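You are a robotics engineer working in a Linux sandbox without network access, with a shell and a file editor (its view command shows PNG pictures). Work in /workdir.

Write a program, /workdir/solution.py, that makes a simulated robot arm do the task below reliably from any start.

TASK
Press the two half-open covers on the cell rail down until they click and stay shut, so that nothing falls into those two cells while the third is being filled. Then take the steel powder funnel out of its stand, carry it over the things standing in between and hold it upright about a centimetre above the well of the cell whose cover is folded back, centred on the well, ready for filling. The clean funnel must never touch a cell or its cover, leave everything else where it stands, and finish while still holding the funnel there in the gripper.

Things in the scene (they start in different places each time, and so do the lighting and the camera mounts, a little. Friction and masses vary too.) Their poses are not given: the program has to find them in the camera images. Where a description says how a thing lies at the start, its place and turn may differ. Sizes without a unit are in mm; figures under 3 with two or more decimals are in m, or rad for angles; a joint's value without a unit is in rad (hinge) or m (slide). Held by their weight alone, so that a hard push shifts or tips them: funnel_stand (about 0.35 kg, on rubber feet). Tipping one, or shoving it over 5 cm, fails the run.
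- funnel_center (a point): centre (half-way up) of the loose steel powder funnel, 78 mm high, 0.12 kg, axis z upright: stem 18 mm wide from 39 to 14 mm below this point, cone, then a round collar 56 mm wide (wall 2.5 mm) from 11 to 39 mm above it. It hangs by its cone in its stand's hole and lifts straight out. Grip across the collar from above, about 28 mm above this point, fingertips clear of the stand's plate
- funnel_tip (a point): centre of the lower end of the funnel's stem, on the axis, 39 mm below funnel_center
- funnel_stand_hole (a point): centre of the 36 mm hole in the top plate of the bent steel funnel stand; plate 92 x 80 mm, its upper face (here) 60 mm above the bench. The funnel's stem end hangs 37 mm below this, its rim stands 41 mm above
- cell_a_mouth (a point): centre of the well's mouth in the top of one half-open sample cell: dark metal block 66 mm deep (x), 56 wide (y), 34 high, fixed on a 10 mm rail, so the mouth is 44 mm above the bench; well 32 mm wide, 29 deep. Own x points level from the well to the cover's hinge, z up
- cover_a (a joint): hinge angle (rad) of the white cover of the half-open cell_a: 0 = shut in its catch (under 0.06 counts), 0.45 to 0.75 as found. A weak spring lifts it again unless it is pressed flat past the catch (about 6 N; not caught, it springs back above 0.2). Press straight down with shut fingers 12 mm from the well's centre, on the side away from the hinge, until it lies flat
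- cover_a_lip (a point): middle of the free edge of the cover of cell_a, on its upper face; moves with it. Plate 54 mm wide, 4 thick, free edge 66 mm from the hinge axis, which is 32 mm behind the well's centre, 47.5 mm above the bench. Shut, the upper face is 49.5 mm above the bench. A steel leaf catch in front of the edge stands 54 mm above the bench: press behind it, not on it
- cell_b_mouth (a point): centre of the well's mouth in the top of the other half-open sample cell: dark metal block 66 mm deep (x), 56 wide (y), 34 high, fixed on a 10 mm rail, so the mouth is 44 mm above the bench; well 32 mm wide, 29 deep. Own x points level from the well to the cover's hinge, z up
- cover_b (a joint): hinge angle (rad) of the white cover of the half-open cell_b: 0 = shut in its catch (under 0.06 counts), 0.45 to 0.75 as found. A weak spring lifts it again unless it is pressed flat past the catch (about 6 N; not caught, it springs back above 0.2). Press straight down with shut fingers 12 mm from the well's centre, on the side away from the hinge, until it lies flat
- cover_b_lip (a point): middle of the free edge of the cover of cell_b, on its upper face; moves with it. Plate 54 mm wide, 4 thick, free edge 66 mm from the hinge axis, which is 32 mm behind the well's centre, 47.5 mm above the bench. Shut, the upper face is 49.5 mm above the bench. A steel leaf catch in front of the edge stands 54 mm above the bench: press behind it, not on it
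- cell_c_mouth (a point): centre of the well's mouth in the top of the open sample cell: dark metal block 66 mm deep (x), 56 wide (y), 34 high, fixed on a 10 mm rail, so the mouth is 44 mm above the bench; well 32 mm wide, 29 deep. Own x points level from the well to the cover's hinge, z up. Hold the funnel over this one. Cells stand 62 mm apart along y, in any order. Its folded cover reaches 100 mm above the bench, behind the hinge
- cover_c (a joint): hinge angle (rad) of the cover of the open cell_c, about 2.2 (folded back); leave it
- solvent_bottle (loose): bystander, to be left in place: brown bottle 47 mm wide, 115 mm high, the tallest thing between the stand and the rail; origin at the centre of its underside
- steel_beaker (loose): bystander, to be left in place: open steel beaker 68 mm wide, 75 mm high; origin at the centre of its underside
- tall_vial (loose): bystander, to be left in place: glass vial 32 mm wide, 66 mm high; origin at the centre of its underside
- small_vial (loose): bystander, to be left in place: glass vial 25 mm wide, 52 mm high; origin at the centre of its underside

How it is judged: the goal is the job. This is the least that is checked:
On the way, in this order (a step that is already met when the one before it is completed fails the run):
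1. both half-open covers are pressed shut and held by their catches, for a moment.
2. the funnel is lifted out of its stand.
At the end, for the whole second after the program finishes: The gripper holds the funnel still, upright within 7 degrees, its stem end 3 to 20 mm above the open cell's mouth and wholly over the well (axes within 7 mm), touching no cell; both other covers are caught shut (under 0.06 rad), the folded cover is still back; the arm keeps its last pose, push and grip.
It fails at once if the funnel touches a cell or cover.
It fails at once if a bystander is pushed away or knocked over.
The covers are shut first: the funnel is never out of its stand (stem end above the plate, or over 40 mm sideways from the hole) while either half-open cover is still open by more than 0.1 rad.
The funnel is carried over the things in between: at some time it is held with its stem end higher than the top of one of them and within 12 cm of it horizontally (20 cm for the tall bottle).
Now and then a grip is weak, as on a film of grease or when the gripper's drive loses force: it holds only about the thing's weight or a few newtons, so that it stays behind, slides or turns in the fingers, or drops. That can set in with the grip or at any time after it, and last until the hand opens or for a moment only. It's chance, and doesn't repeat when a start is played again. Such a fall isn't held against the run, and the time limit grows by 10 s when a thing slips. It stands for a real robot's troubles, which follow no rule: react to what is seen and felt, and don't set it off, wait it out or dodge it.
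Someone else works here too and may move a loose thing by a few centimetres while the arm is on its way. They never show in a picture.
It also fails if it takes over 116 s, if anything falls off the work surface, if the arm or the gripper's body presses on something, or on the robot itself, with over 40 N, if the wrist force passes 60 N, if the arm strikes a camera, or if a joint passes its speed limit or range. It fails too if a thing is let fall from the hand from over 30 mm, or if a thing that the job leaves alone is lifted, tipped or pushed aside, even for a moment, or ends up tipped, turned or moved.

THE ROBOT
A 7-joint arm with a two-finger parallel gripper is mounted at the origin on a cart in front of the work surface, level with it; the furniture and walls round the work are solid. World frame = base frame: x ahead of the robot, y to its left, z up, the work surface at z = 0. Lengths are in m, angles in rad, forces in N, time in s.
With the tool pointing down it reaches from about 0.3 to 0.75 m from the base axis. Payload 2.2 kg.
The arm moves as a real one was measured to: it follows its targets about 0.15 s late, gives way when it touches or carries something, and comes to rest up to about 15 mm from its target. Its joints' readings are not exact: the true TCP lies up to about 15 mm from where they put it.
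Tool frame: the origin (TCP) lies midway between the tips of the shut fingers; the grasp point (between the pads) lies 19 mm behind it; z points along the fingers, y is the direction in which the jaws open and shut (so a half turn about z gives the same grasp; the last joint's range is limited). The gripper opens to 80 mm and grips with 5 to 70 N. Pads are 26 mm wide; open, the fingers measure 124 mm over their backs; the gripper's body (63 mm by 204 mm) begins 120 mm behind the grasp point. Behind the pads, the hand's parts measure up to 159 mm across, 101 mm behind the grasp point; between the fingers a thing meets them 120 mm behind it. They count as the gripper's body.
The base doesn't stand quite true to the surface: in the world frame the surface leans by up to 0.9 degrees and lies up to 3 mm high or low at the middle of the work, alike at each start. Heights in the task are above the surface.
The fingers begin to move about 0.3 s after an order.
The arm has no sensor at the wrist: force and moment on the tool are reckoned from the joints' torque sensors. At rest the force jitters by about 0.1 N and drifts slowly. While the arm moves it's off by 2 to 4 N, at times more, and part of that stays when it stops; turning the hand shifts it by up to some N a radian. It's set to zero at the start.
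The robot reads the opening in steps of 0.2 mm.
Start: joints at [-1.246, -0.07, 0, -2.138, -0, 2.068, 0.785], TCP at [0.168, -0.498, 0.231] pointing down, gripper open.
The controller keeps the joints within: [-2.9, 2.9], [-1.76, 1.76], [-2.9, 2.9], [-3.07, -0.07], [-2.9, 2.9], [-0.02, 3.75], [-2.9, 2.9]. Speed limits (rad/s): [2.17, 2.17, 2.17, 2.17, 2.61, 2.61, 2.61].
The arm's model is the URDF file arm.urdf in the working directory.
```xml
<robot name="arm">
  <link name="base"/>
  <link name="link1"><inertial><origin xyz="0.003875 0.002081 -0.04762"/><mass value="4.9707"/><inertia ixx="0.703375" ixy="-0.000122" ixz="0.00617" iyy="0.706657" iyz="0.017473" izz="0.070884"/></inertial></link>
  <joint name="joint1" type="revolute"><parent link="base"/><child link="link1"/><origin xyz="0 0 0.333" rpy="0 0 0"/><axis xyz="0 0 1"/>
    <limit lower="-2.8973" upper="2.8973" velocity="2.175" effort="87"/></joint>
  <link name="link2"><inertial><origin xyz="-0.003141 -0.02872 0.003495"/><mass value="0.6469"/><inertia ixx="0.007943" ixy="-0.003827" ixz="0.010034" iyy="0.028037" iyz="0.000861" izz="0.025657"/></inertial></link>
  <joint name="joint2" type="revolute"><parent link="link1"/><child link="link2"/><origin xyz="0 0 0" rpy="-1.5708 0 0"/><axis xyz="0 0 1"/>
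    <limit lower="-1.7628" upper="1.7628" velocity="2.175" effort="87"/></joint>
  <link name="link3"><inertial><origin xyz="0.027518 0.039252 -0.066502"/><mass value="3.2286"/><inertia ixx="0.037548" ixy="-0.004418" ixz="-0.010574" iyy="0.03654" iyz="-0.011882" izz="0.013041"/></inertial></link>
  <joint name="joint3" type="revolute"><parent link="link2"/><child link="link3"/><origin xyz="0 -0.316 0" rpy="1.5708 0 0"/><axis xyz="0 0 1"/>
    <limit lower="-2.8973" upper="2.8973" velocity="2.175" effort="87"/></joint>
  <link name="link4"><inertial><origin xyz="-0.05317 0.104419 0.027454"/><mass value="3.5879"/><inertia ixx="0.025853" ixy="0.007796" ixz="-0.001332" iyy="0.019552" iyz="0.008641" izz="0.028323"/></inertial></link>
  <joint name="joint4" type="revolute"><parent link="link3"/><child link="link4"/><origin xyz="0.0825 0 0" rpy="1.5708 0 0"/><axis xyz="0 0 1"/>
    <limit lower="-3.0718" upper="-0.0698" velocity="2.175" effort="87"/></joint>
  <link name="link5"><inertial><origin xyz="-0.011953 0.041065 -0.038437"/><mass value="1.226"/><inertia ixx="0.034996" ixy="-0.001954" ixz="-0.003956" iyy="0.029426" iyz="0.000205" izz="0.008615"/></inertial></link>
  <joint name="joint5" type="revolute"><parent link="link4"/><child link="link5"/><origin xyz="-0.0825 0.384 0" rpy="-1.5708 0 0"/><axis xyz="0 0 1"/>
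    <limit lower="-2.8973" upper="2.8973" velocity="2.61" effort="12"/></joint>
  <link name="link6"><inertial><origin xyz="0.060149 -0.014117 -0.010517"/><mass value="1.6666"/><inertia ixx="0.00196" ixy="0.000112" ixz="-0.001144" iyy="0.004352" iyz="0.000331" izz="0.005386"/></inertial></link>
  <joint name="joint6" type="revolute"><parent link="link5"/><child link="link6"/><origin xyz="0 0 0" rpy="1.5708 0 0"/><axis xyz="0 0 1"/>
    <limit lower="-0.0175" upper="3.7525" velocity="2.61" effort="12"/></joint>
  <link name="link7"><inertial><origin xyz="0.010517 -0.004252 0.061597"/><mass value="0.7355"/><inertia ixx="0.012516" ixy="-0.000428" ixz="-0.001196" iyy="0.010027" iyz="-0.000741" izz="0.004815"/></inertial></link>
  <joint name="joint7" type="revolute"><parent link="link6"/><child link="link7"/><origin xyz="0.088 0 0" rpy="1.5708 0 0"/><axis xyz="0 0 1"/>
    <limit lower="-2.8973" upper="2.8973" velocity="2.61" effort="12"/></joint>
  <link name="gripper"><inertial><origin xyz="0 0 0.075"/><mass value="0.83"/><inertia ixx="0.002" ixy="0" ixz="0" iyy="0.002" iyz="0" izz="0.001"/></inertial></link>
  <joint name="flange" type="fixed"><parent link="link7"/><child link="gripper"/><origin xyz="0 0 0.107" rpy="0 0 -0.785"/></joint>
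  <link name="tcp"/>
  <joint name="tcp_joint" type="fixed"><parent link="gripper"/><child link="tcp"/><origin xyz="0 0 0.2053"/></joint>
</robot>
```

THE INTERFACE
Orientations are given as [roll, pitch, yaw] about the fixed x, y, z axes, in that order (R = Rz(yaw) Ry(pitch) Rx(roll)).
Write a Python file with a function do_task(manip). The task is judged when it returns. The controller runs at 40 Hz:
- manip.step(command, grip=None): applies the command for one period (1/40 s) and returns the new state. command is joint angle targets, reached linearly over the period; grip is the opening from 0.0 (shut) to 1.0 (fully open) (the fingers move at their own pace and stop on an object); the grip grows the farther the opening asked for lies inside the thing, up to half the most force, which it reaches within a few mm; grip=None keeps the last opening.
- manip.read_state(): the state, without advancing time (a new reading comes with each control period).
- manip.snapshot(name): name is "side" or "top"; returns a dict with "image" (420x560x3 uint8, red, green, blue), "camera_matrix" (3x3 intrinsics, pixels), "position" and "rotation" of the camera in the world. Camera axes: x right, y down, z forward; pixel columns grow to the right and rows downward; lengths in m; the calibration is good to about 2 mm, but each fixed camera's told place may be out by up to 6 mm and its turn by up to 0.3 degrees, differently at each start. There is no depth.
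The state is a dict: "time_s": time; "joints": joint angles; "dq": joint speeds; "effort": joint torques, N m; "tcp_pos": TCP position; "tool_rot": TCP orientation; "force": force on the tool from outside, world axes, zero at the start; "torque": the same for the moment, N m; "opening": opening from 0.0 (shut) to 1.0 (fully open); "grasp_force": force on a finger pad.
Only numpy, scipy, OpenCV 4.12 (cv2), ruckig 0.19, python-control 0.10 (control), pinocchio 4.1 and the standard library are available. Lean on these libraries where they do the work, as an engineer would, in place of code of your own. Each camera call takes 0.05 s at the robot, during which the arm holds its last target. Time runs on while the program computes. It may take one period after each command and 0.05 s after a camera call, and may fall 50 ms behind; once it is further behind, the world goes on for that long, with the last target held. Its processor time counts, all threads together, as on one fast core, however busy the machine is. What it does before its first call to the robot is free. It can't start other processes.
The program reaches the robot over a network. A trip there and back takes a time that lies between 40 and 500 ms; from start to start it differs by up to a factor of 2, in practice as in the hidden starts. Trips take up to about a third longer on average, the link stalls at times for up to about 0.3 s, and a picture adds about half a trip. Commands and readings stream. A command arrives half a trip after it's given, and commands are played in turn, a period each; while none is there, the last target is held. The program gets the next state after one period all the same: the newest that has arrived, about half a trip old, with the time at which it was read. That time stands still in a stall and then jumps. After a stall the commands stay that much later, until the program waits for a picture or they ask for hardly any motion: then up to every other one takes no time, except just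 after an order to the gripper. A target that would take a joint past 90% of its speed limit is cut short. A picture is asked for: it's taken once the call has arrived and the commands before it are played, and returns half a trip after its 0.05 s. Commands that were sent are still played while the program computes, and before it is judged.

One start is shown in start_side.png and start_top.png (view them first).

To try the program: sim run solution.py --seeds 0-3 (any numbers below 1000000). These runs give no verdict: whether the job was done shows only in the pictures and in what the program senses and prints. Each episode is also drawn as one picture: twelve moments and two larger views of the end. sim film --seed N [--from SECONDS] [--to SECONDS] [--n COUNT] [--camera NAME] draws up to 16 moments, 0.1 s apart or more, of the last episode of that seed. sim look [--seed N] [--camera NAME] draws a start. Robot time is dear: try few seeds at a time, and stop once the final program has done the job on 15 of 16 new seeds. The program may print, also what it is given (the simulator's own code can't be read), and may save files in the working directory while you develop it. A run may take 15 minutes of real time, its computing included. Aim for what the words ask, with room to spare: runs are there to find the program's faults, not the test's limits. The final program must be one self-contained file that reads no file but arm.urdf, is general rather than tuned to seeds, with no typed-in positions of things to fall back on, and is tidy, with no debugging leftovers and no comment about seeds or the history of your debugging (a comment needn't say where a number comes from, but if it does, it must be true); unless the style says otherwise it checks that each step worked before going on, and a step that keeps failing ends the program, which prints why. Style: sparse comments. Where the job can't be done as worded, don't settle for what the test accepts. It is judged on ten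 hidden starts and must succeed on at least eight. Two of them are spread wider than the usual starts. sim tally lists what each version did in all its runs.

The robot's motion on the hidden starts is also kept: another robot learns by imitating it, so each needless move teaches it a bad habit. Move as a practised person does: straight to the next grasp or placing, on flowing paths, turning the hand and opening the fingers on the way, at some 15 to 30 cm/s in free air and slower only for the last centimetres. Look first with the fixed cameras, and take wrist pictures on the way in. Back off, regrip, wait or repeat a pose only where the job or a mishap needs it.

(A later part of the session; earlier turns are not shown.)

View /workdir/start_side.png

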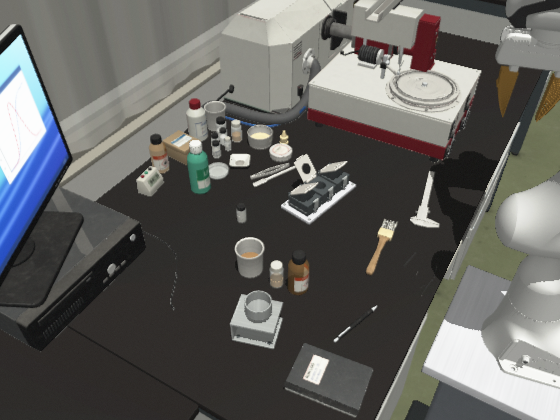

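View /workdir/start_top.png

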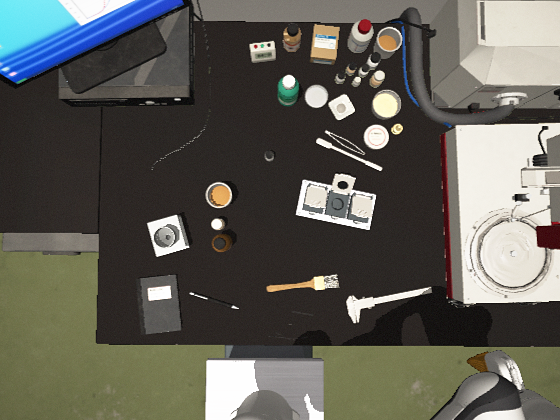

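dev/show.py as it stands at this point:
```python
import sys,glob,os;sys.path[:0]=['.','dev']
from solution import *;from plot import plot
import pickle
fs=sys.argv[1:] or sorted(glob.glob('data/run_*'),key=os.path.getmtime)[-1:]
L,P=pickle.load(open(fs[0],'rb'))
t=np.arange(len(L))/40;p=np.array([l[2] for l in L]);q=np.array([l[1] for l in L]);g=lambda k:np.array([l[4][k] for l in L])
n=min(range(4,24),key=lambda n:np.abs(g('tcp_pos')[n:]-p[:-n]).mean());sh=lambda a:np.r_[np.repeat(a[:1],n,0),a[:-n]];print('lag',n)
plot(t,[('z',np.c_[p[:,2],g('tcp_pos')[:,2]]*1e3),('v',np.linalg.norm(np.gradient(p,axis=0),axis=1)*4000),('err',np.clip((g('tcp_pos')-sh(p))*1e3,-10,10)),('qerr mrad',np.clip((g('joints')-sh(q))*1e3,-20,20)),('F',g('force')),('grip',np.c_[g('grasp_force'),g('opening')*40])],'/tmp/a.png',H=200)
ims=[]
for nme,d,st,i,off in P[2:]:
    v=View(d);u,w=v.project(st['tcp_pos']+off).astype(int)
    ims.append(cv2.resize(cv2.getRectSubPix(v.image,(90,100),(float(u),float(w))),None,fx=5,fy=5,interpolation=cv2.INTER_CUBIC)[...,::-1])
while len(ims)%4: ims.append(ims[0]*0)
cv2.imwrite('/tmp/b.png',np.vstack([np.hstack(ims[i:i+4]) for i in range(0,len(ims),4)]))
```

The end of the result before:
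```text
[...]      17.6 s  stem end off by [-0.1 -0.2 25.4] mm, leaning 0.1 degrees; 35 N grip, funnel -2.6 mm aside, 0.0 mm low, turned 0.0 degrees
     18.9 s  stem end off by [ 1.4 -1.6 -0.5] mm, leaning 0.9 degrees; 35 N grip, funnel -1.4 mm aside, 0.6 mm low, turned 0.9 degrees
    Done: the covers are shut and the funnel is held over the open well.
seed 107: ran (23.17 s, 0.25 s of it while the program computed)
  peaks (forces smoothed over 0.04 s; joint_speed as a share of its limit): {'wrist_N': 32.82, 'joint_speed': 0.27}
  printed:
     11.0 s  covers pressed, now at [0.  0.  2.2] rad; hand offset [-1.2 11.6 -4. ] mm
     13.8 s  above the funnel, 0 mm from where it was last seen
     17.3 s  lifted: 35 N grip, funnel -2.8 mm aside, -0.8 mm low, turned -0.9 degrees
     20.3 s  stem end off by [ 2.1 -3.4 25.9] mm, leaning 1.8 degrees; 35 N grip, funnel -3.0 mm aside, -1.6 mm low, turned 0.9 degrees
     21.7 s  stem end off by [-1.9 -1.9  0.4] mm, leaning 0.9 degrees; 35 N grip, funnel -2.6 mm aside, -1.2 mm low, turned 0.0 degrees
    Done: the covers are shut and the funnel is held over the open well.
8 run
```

```bash
cd /workdir; sim run solution.py --seeds 108-115 | grep -v drawn; cp $(ls -t pics/film_*_101.png | head -1) /tmp/f.png; python3 - <<'E'
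import cv2,glob,numpy as np,os
ims=[]
for s in range(100,116):
    im=cv2.imread(max(glob.glob('/workdir/pics/film_*_%d.png'%s),key=os.path.getmtime))[675:,600:][120:400,170:460]
    im=cv2.resize(im,None,fx=1.7,fy=1.7,interpolation=cv2.INTER_CUBIC);cv2.putText(im,str(s),(5,25),0,.8,(0,255,0),2);ims.append(im)
cv2.imwrite('/tmp/b.png',np.vstack([np.hstack(ims[i:i+4]) for i in range(0,16,4)]))
E
```

View /tmp/f.png

View /tmp/b.png

```text
seed 108: ran (21.36 s, 0.26 s of it while the program computed)
  peaks (forces smoothed over 0.04 s; joint_speed as a share of its limit): {'wrist_N': 22.76, 'joint_speed': 0.27}
  printed:
      8.3 s  covers pressed, now at [0.  0.  2.2] rad; hand offset [ 1.4 10.3 -4.8] mm
     11.9 s  above the funnel, 0 mm from where it was last seen
     15.1 s  lifted: 35 N grip, funnel -2.0 mm aside, -0.6 mm low, turned 0.0 degrees
     18.7 s  stem end off by [-0.6 -1.2 25. ] mm, leaning 0.0 degrees; 35 N grip, funnel -2.6 mm aside, -1.2 mm low, turned 0.0 degrees
     19.9 s  stem end off by [ 0.2 -1.7 -2. ] mm, leaning 0.1 degrees; 35 N grip, funnel -2.0 mm aside, 0.6 mm low, turned 0.0 degrees
    Done: the covers are shut and the funnel is held over the open well.
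seed 109: ran (27.68 s, 0.33 s of it while the program computed)
  peaks (forces smoothed over 0.04 s; joint_speed as a share of its limit): {'wrist_N': 32.52, 'joint_speed': 0.32}
  printed:
     10.3 s  covers pressed, now at [2.2  0.   0.07] rad; hand offset [-9.1 12.1 -4.3] mm
     12.9 s  above the funnel, 1 mm from where it was last seen
     16.1 s  lifted: 15 N grip, funnel -2.0 mm aside, 1.4 mm low, turned 0.0 degrees
     16.1 s  the grip is giving way
     21.9 s  lifted: 35 N grip, funnel -0.6 mm aside, 0.8 mm low, turned 1.7 degrees
     25.0 s  stem end off by [ 1.7 -0.1 23.1] mm, leaning 1.1 degrees; 35 N grip, funnel 0.0 mm aside, 2.6 mm low, turned 2.6 degrees
     26.2 s  stem end off by [-1.  -1.9  0.8] mm, leaning 0.5 degrees; 35 N grip, funnel -0.8 mm aside, 1.8 mm low, turned 2.6 degrees
    Done: the covers are shut and the funnel is held over the open well.
seed 110: ran (21.63 s, 0.28 s of it while the program computed)
  peaks (forces smoothed over 0.04 s; joint_speed as a share of its limit): {'wrist_N': 21.14, 'joint_speed': 0.38}
  printed:
      8.5 s  covers pressed, now at [0.  0.  2.2] rad; hand offset [ 3.5 -9.3 -4.1] mm
     12.0 s  above the funnel, 0 mm from where it was last seen
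     15.3 s  lifted: 35 N grip, funnel -2.0 mm aside, -2.0 mm low, turned 0.0 degrees
     18.9 s  stem end off by [-1.8  0.9 25.8] mm, leaning 0.1 degrees; 35 N grip, funnel -3.2 mm aside, -2.6 mm low, turned 0.0 degrees
     20.2 s  stem end off by [ 0.6 -0.5 -0.3] mm, leaning 0.9 degrees; 35 N grip, funnel -2.6 mm aside, -2.0 mm low, turned 0.9 degrees
    Done: the covers are shut and the funnel is held over the open well.
seed 111: ran (22.0 s, 0.24 s of it while the program computed)
  peaks (forces smoothed over 0.04 s; joint_speed as a share of its limit): {'wrist_N': 32.53, 'joint_speed': 0.26}
  printed:
      9.7 s  covers pressed, now at [0.  0.  2.2] rad; hand offset [ 2.4 -0.3 -4.7] mm
     12.7 s  above the funnel, 0 mm from where it was last seen
     16.0 s  lifted: 35 N grip, funnel -2.6 mm aside, -1.2 mm low, turned 0.9 degrees
     19.2 s  stem end off by [-0.3 -0.2 26.7] mm, leaning 0.8 degrees; 35 N grip, funnel -1.4 mm aside, -2.8 mm low, turned 0.0 degrees
     20.5 s  stem end off by [-1.6 -0.3 -1.7] mm, leaning 0.8 degrees; 35 N grip, funnel -1.4 mm aside, -0.8 mm low, turned -0.9 degrees
    Done: the covers are shut and the funnel is held over the open well.
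seed 112: ran (22.54 s, 0.25 s of it while the program computed)
  peaks (forces smoothed over 0.04 s; joint_speed as a share of its limit): {'wrist_N': 22.97, 'joint_speed': 0.26}
  printed:
      9.5 s  covers pressed, now at [0.  2.2 0. ] rad; hand offset [-4.6 -4.1 -4.4] mm
     12.5 s  above the funnel, 0 mm from where it was last seen
     16.1 s  lifted: 35 N grip, funnel -1.4 mm aside, -0.2 mm low, turned 0.0 degrees
     19.7 s  stem end off by [ 1.4 -0.5 26.2] mm, leaning 1.8 degrees; 35 N grip, funnel -2.6 mm aside, -2.0 mm low, turned 1.7 degrees
     21.1 s  stem end off by [-0.1 -0.1 -1.1] mm, leaning 0.9 degrees; 35 N grip, funnel -2.0 mm aside, -0.6 mm low, turned 0.9 degrees
    Done: the covers are shut and the funnel is held over the open well.
seed 113: ran (20.32 s, 0.26 s of it while the program computed)
  peaks (forces smoothed over 0.04 s; joint_speed as a share of its limit): {'wrist_N': 25.64, 'joint_speed': 0.34}
  printed:
      9.6 s  covers pressed, now at [0.  0.  2.2] rad; hand offset [ 3.9  3.2 -5.4] mm
     11.8 s  above the funnel, 1 mm from where it was last seen
     15.2 s  lifted: 35 N grip, funnel 0.0 mm aside, 2.0 mm low, turned -0.9 degrees
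     17.4 s  stem end off by [-0.7 -0.1 25.6] mm, leaning 0.2 degrees; 35 N grip, funnel -0.8 mm aside, 0.0 mm low, turned -0.9 degrees
     18.9 s  stem end off by [ 0.8 -1.5 -1.5] mm, leaning 0.7 degrees; 35 N grip, funnel -0.6 mm aside, 0.8 mm low, turned 0.0 degrees
    Done: the covers are shut and the funnel is held over the open well.
seed 114: ran (22.96 s, 0.26 s of it while the program computed)
  peaks (forces smoothed over 0.04 s; joint_speed as a share of its limit): {'wrist_N': 33.35, 'joint_speed': 0.3}
  printed:
     10.2 s  covers pressed, now at [2.2 0.  0. ] rad; hand offset [-3.1  9.6 -4.3] mm
     13.1 s  above the funnel, 1 mm from where it was last seen
     16.4 s  lifted: 35 N grip, funnel -1.2 mm aside, -0.6 mm low, turned 0.0 degrees
     20.2 s  stem end off by [ 3.6 -2.5 24.3] mm, leaning 1.8 degrees; 35 N grip, funnel -0.8 mm aside, 0.6 mm low, turned 1.7 degrees
     21.5 s  stem end off by [-1.6  0.7  1.8] mm, leaning 0.8 degrees; 35 N grip, funnel -2.0 mm aside, 0.0 mm low, turned 0.9 degrees
    Done: the covers are shut and the funnel is held over the open well.
seed 115: ran (21.05 s, 0.26 s of it while the program computed)
  peaks (forces smoothed over 0.04 s; joint_speed as a share of its limit): {'wrist_N': 24.52, 'joint_speed': 0.29}
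  printed:
      9.7 s  covers pressed, now at [2.2 0.  0. ] rad; hand offset [-5.5  2.8 -4.1] mm
     12.0 s  above the funnel, 1 mm from where it was last seen
     15.3 s  lifted: 35 N grip, funnel -1.4 mm aside, 0.6 mm low, turned 0.0 degrees
     18.3 s  stem end off by [ 3.2 -0.7 24.7] mm, leaning 1.8 degrees; 35 N grip, funnel -1.4 mm aside, 0.6 mm low, turned 1.7 degrees
     19.6 s  stem end off by [-2.2 -1.   0.3] mm, leaning 0.9 degrees; 35 N grip, funnel -2.0 mm aside, 0.8 mm low, turned 0.9 degrees
    Done: the covers are shut and the funnel is held over the open well.
8 run
```

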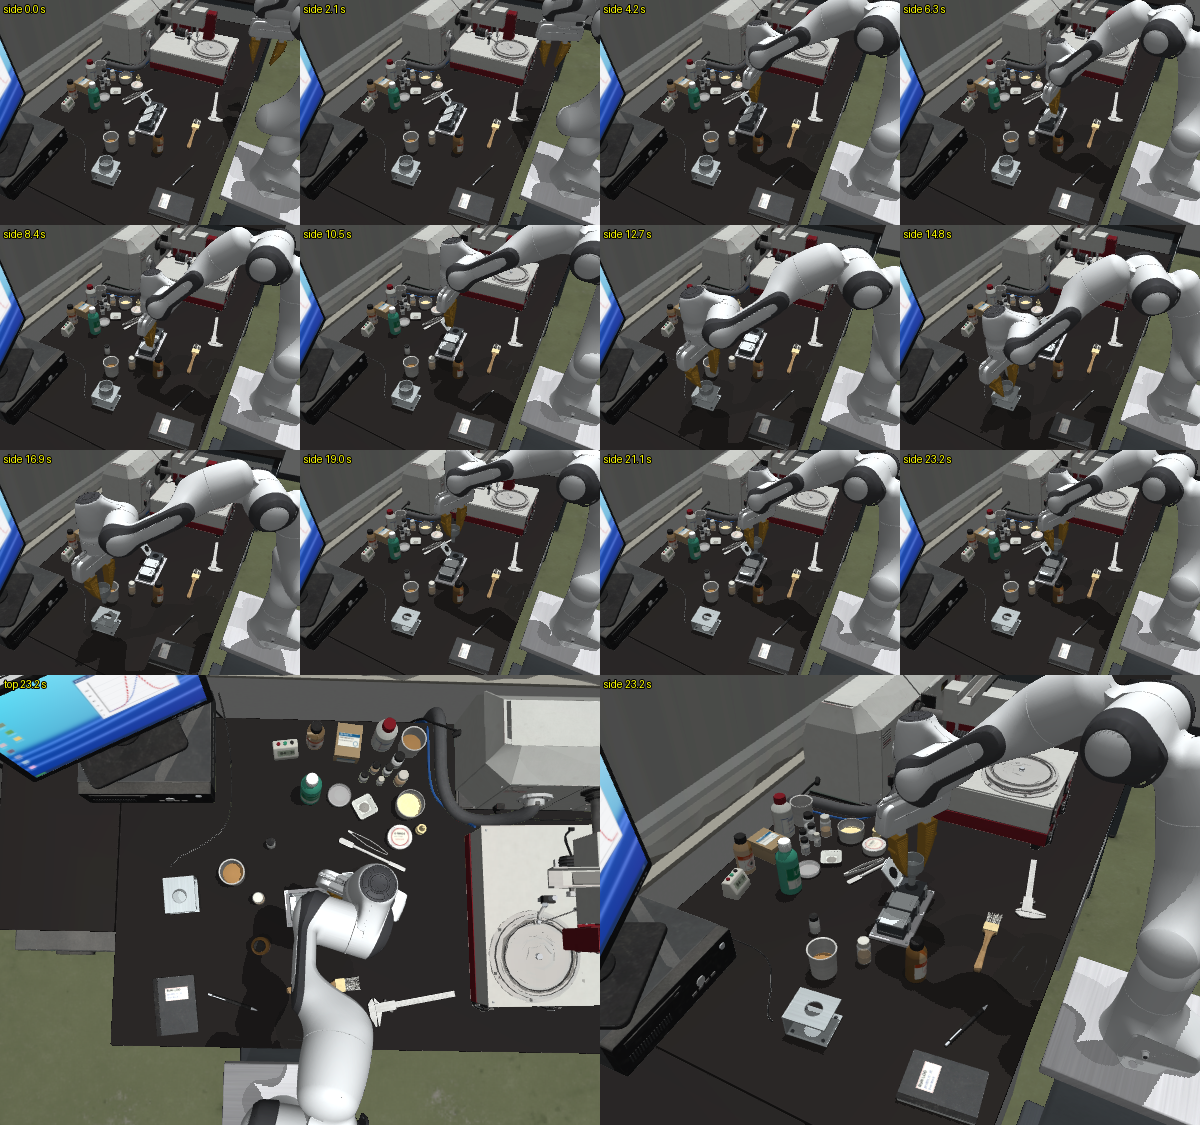

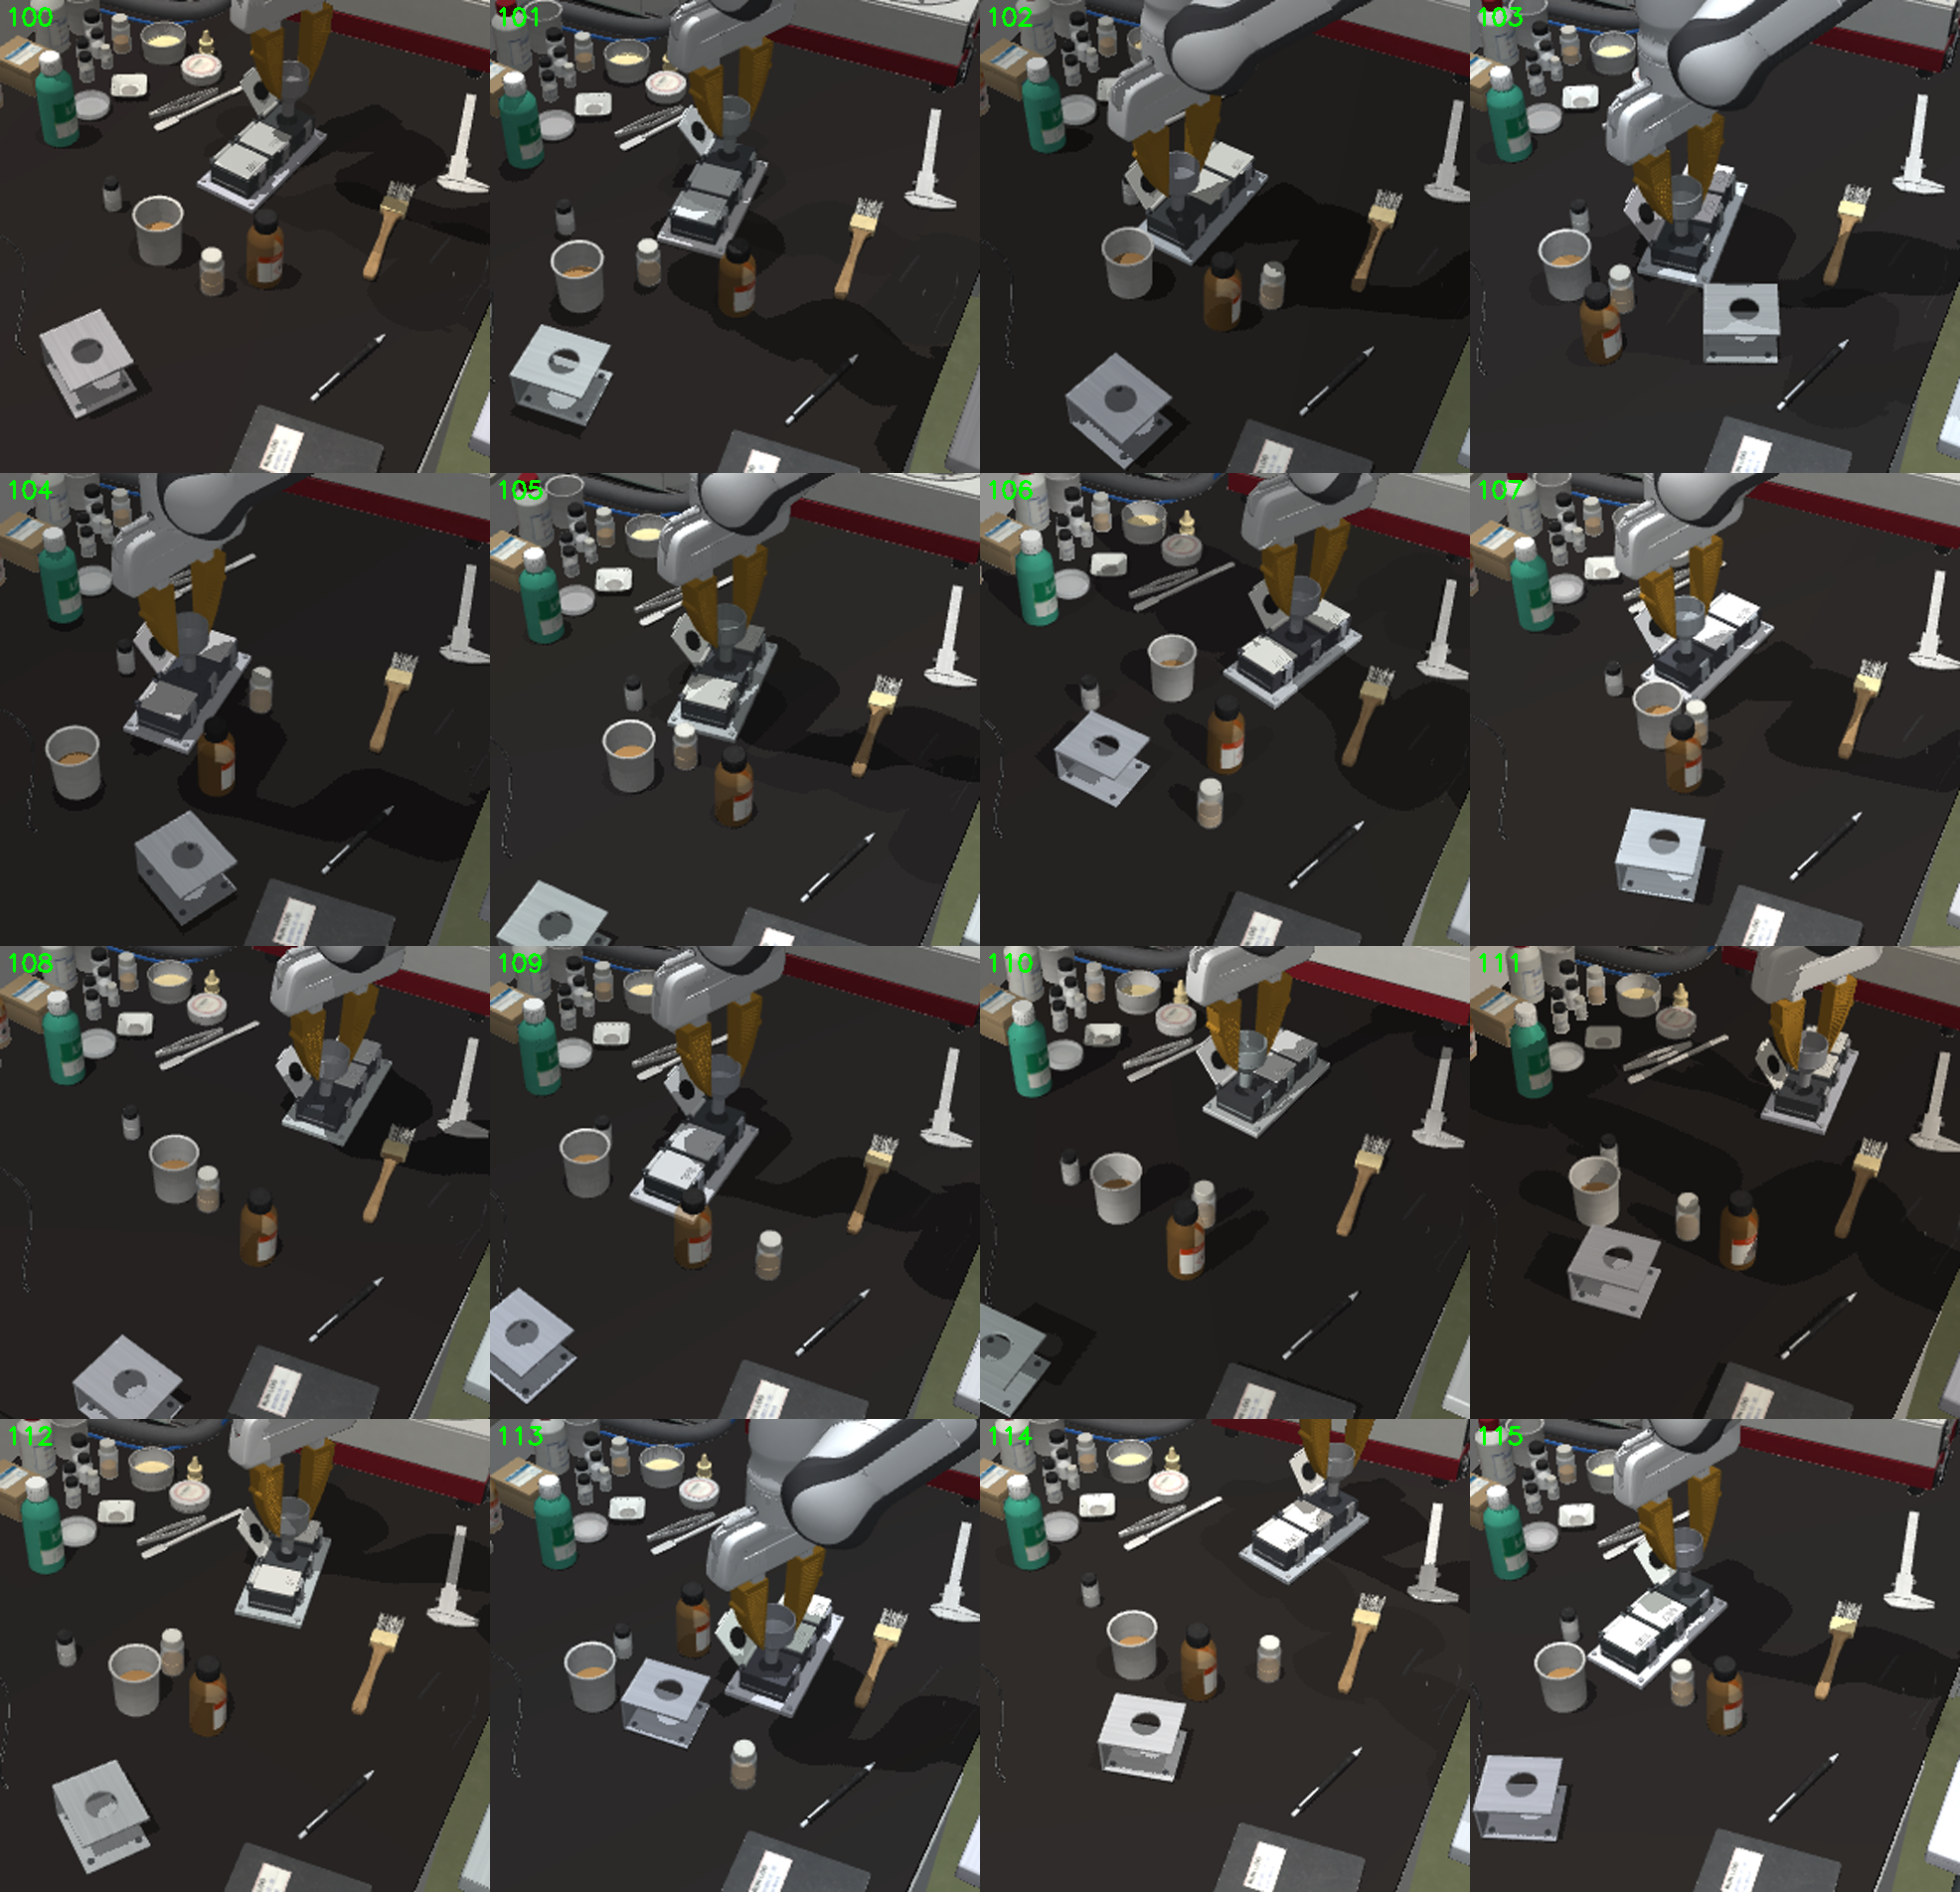

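```bash
cd /workdir; sim tally | tail -25; grep -nE "DBG|seed|pickle|open\(|TODO" solution.py; wc -l solution.py
```

```text
versions 1-5: 21 runs
version 6, dev/try.py: 1 runs, on seeds 2; peak wrist force 42 N, highest fall 0 mm, largest shift of a thing to be left alone 0 mm
version 7, dev/try.py: 1 runs, on seeds 2; peak wrist force 35 N, highest fall 0 mm, largest shift of a thing to be left alone 0 mm
version 8, dev/try.py: 1 runs, on seeds 2; peak wrist force 28 N, highest fall 0 mm, largest shift of a thing to be left alone 0 mm
version 9, dev/logged.py: 8 runs, on seeds 4-11; peak wrist force 27 N, highest fall 0 mm, largest shift of a thing to be left alone 0 mm
version 10, dev/try.py: 3 runs, on seeds 9-11; peak wrist force 34 N, highest fall 0 mm, largest shift of a thing to be left alone 0 mm
version 11, dev/try.py: 1 runs, on seeds 12; peak wrist force 20 N, highest fall 0 mm, largest shift of a thing to be left alone 0 mm
version 12, dev/try.py: 1 runs, on seeds 13; peak wrist force 26 N, highest fall 0 mm, largest shift of a thing to be left alone 0 mm
version 13, dev/try.py: 1 runs, on seeds 14; peak wrist force 21 N, highest fall 2 mm, largest shift of a thing to be left alone 19 mm
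version 14, dev/try.py: 1 runs, on seeds 15; peak wrist force 21 N, highest fall 0 mm, largest shift of a thing to be left alone 0 mm
version 15, dev/try.py: 1 runs, on seeds 14; peak wrist force 21 N, highest fall 0 mm, largest shift of a thing to be left alone 0 mm
version 16, dev/try.py: 1 runs, on seeds 16; peak wrist force 30 N, highest fall 0 mm, largest shift of a thing to be left alone 0 mm
version 17, solution.py as it stands: 16 runs, on seeds 100-115; peak wrist force 33 N, highest fall 0 mm, largest shift of a thing to be left alone 0 mm
817 solution.py
```

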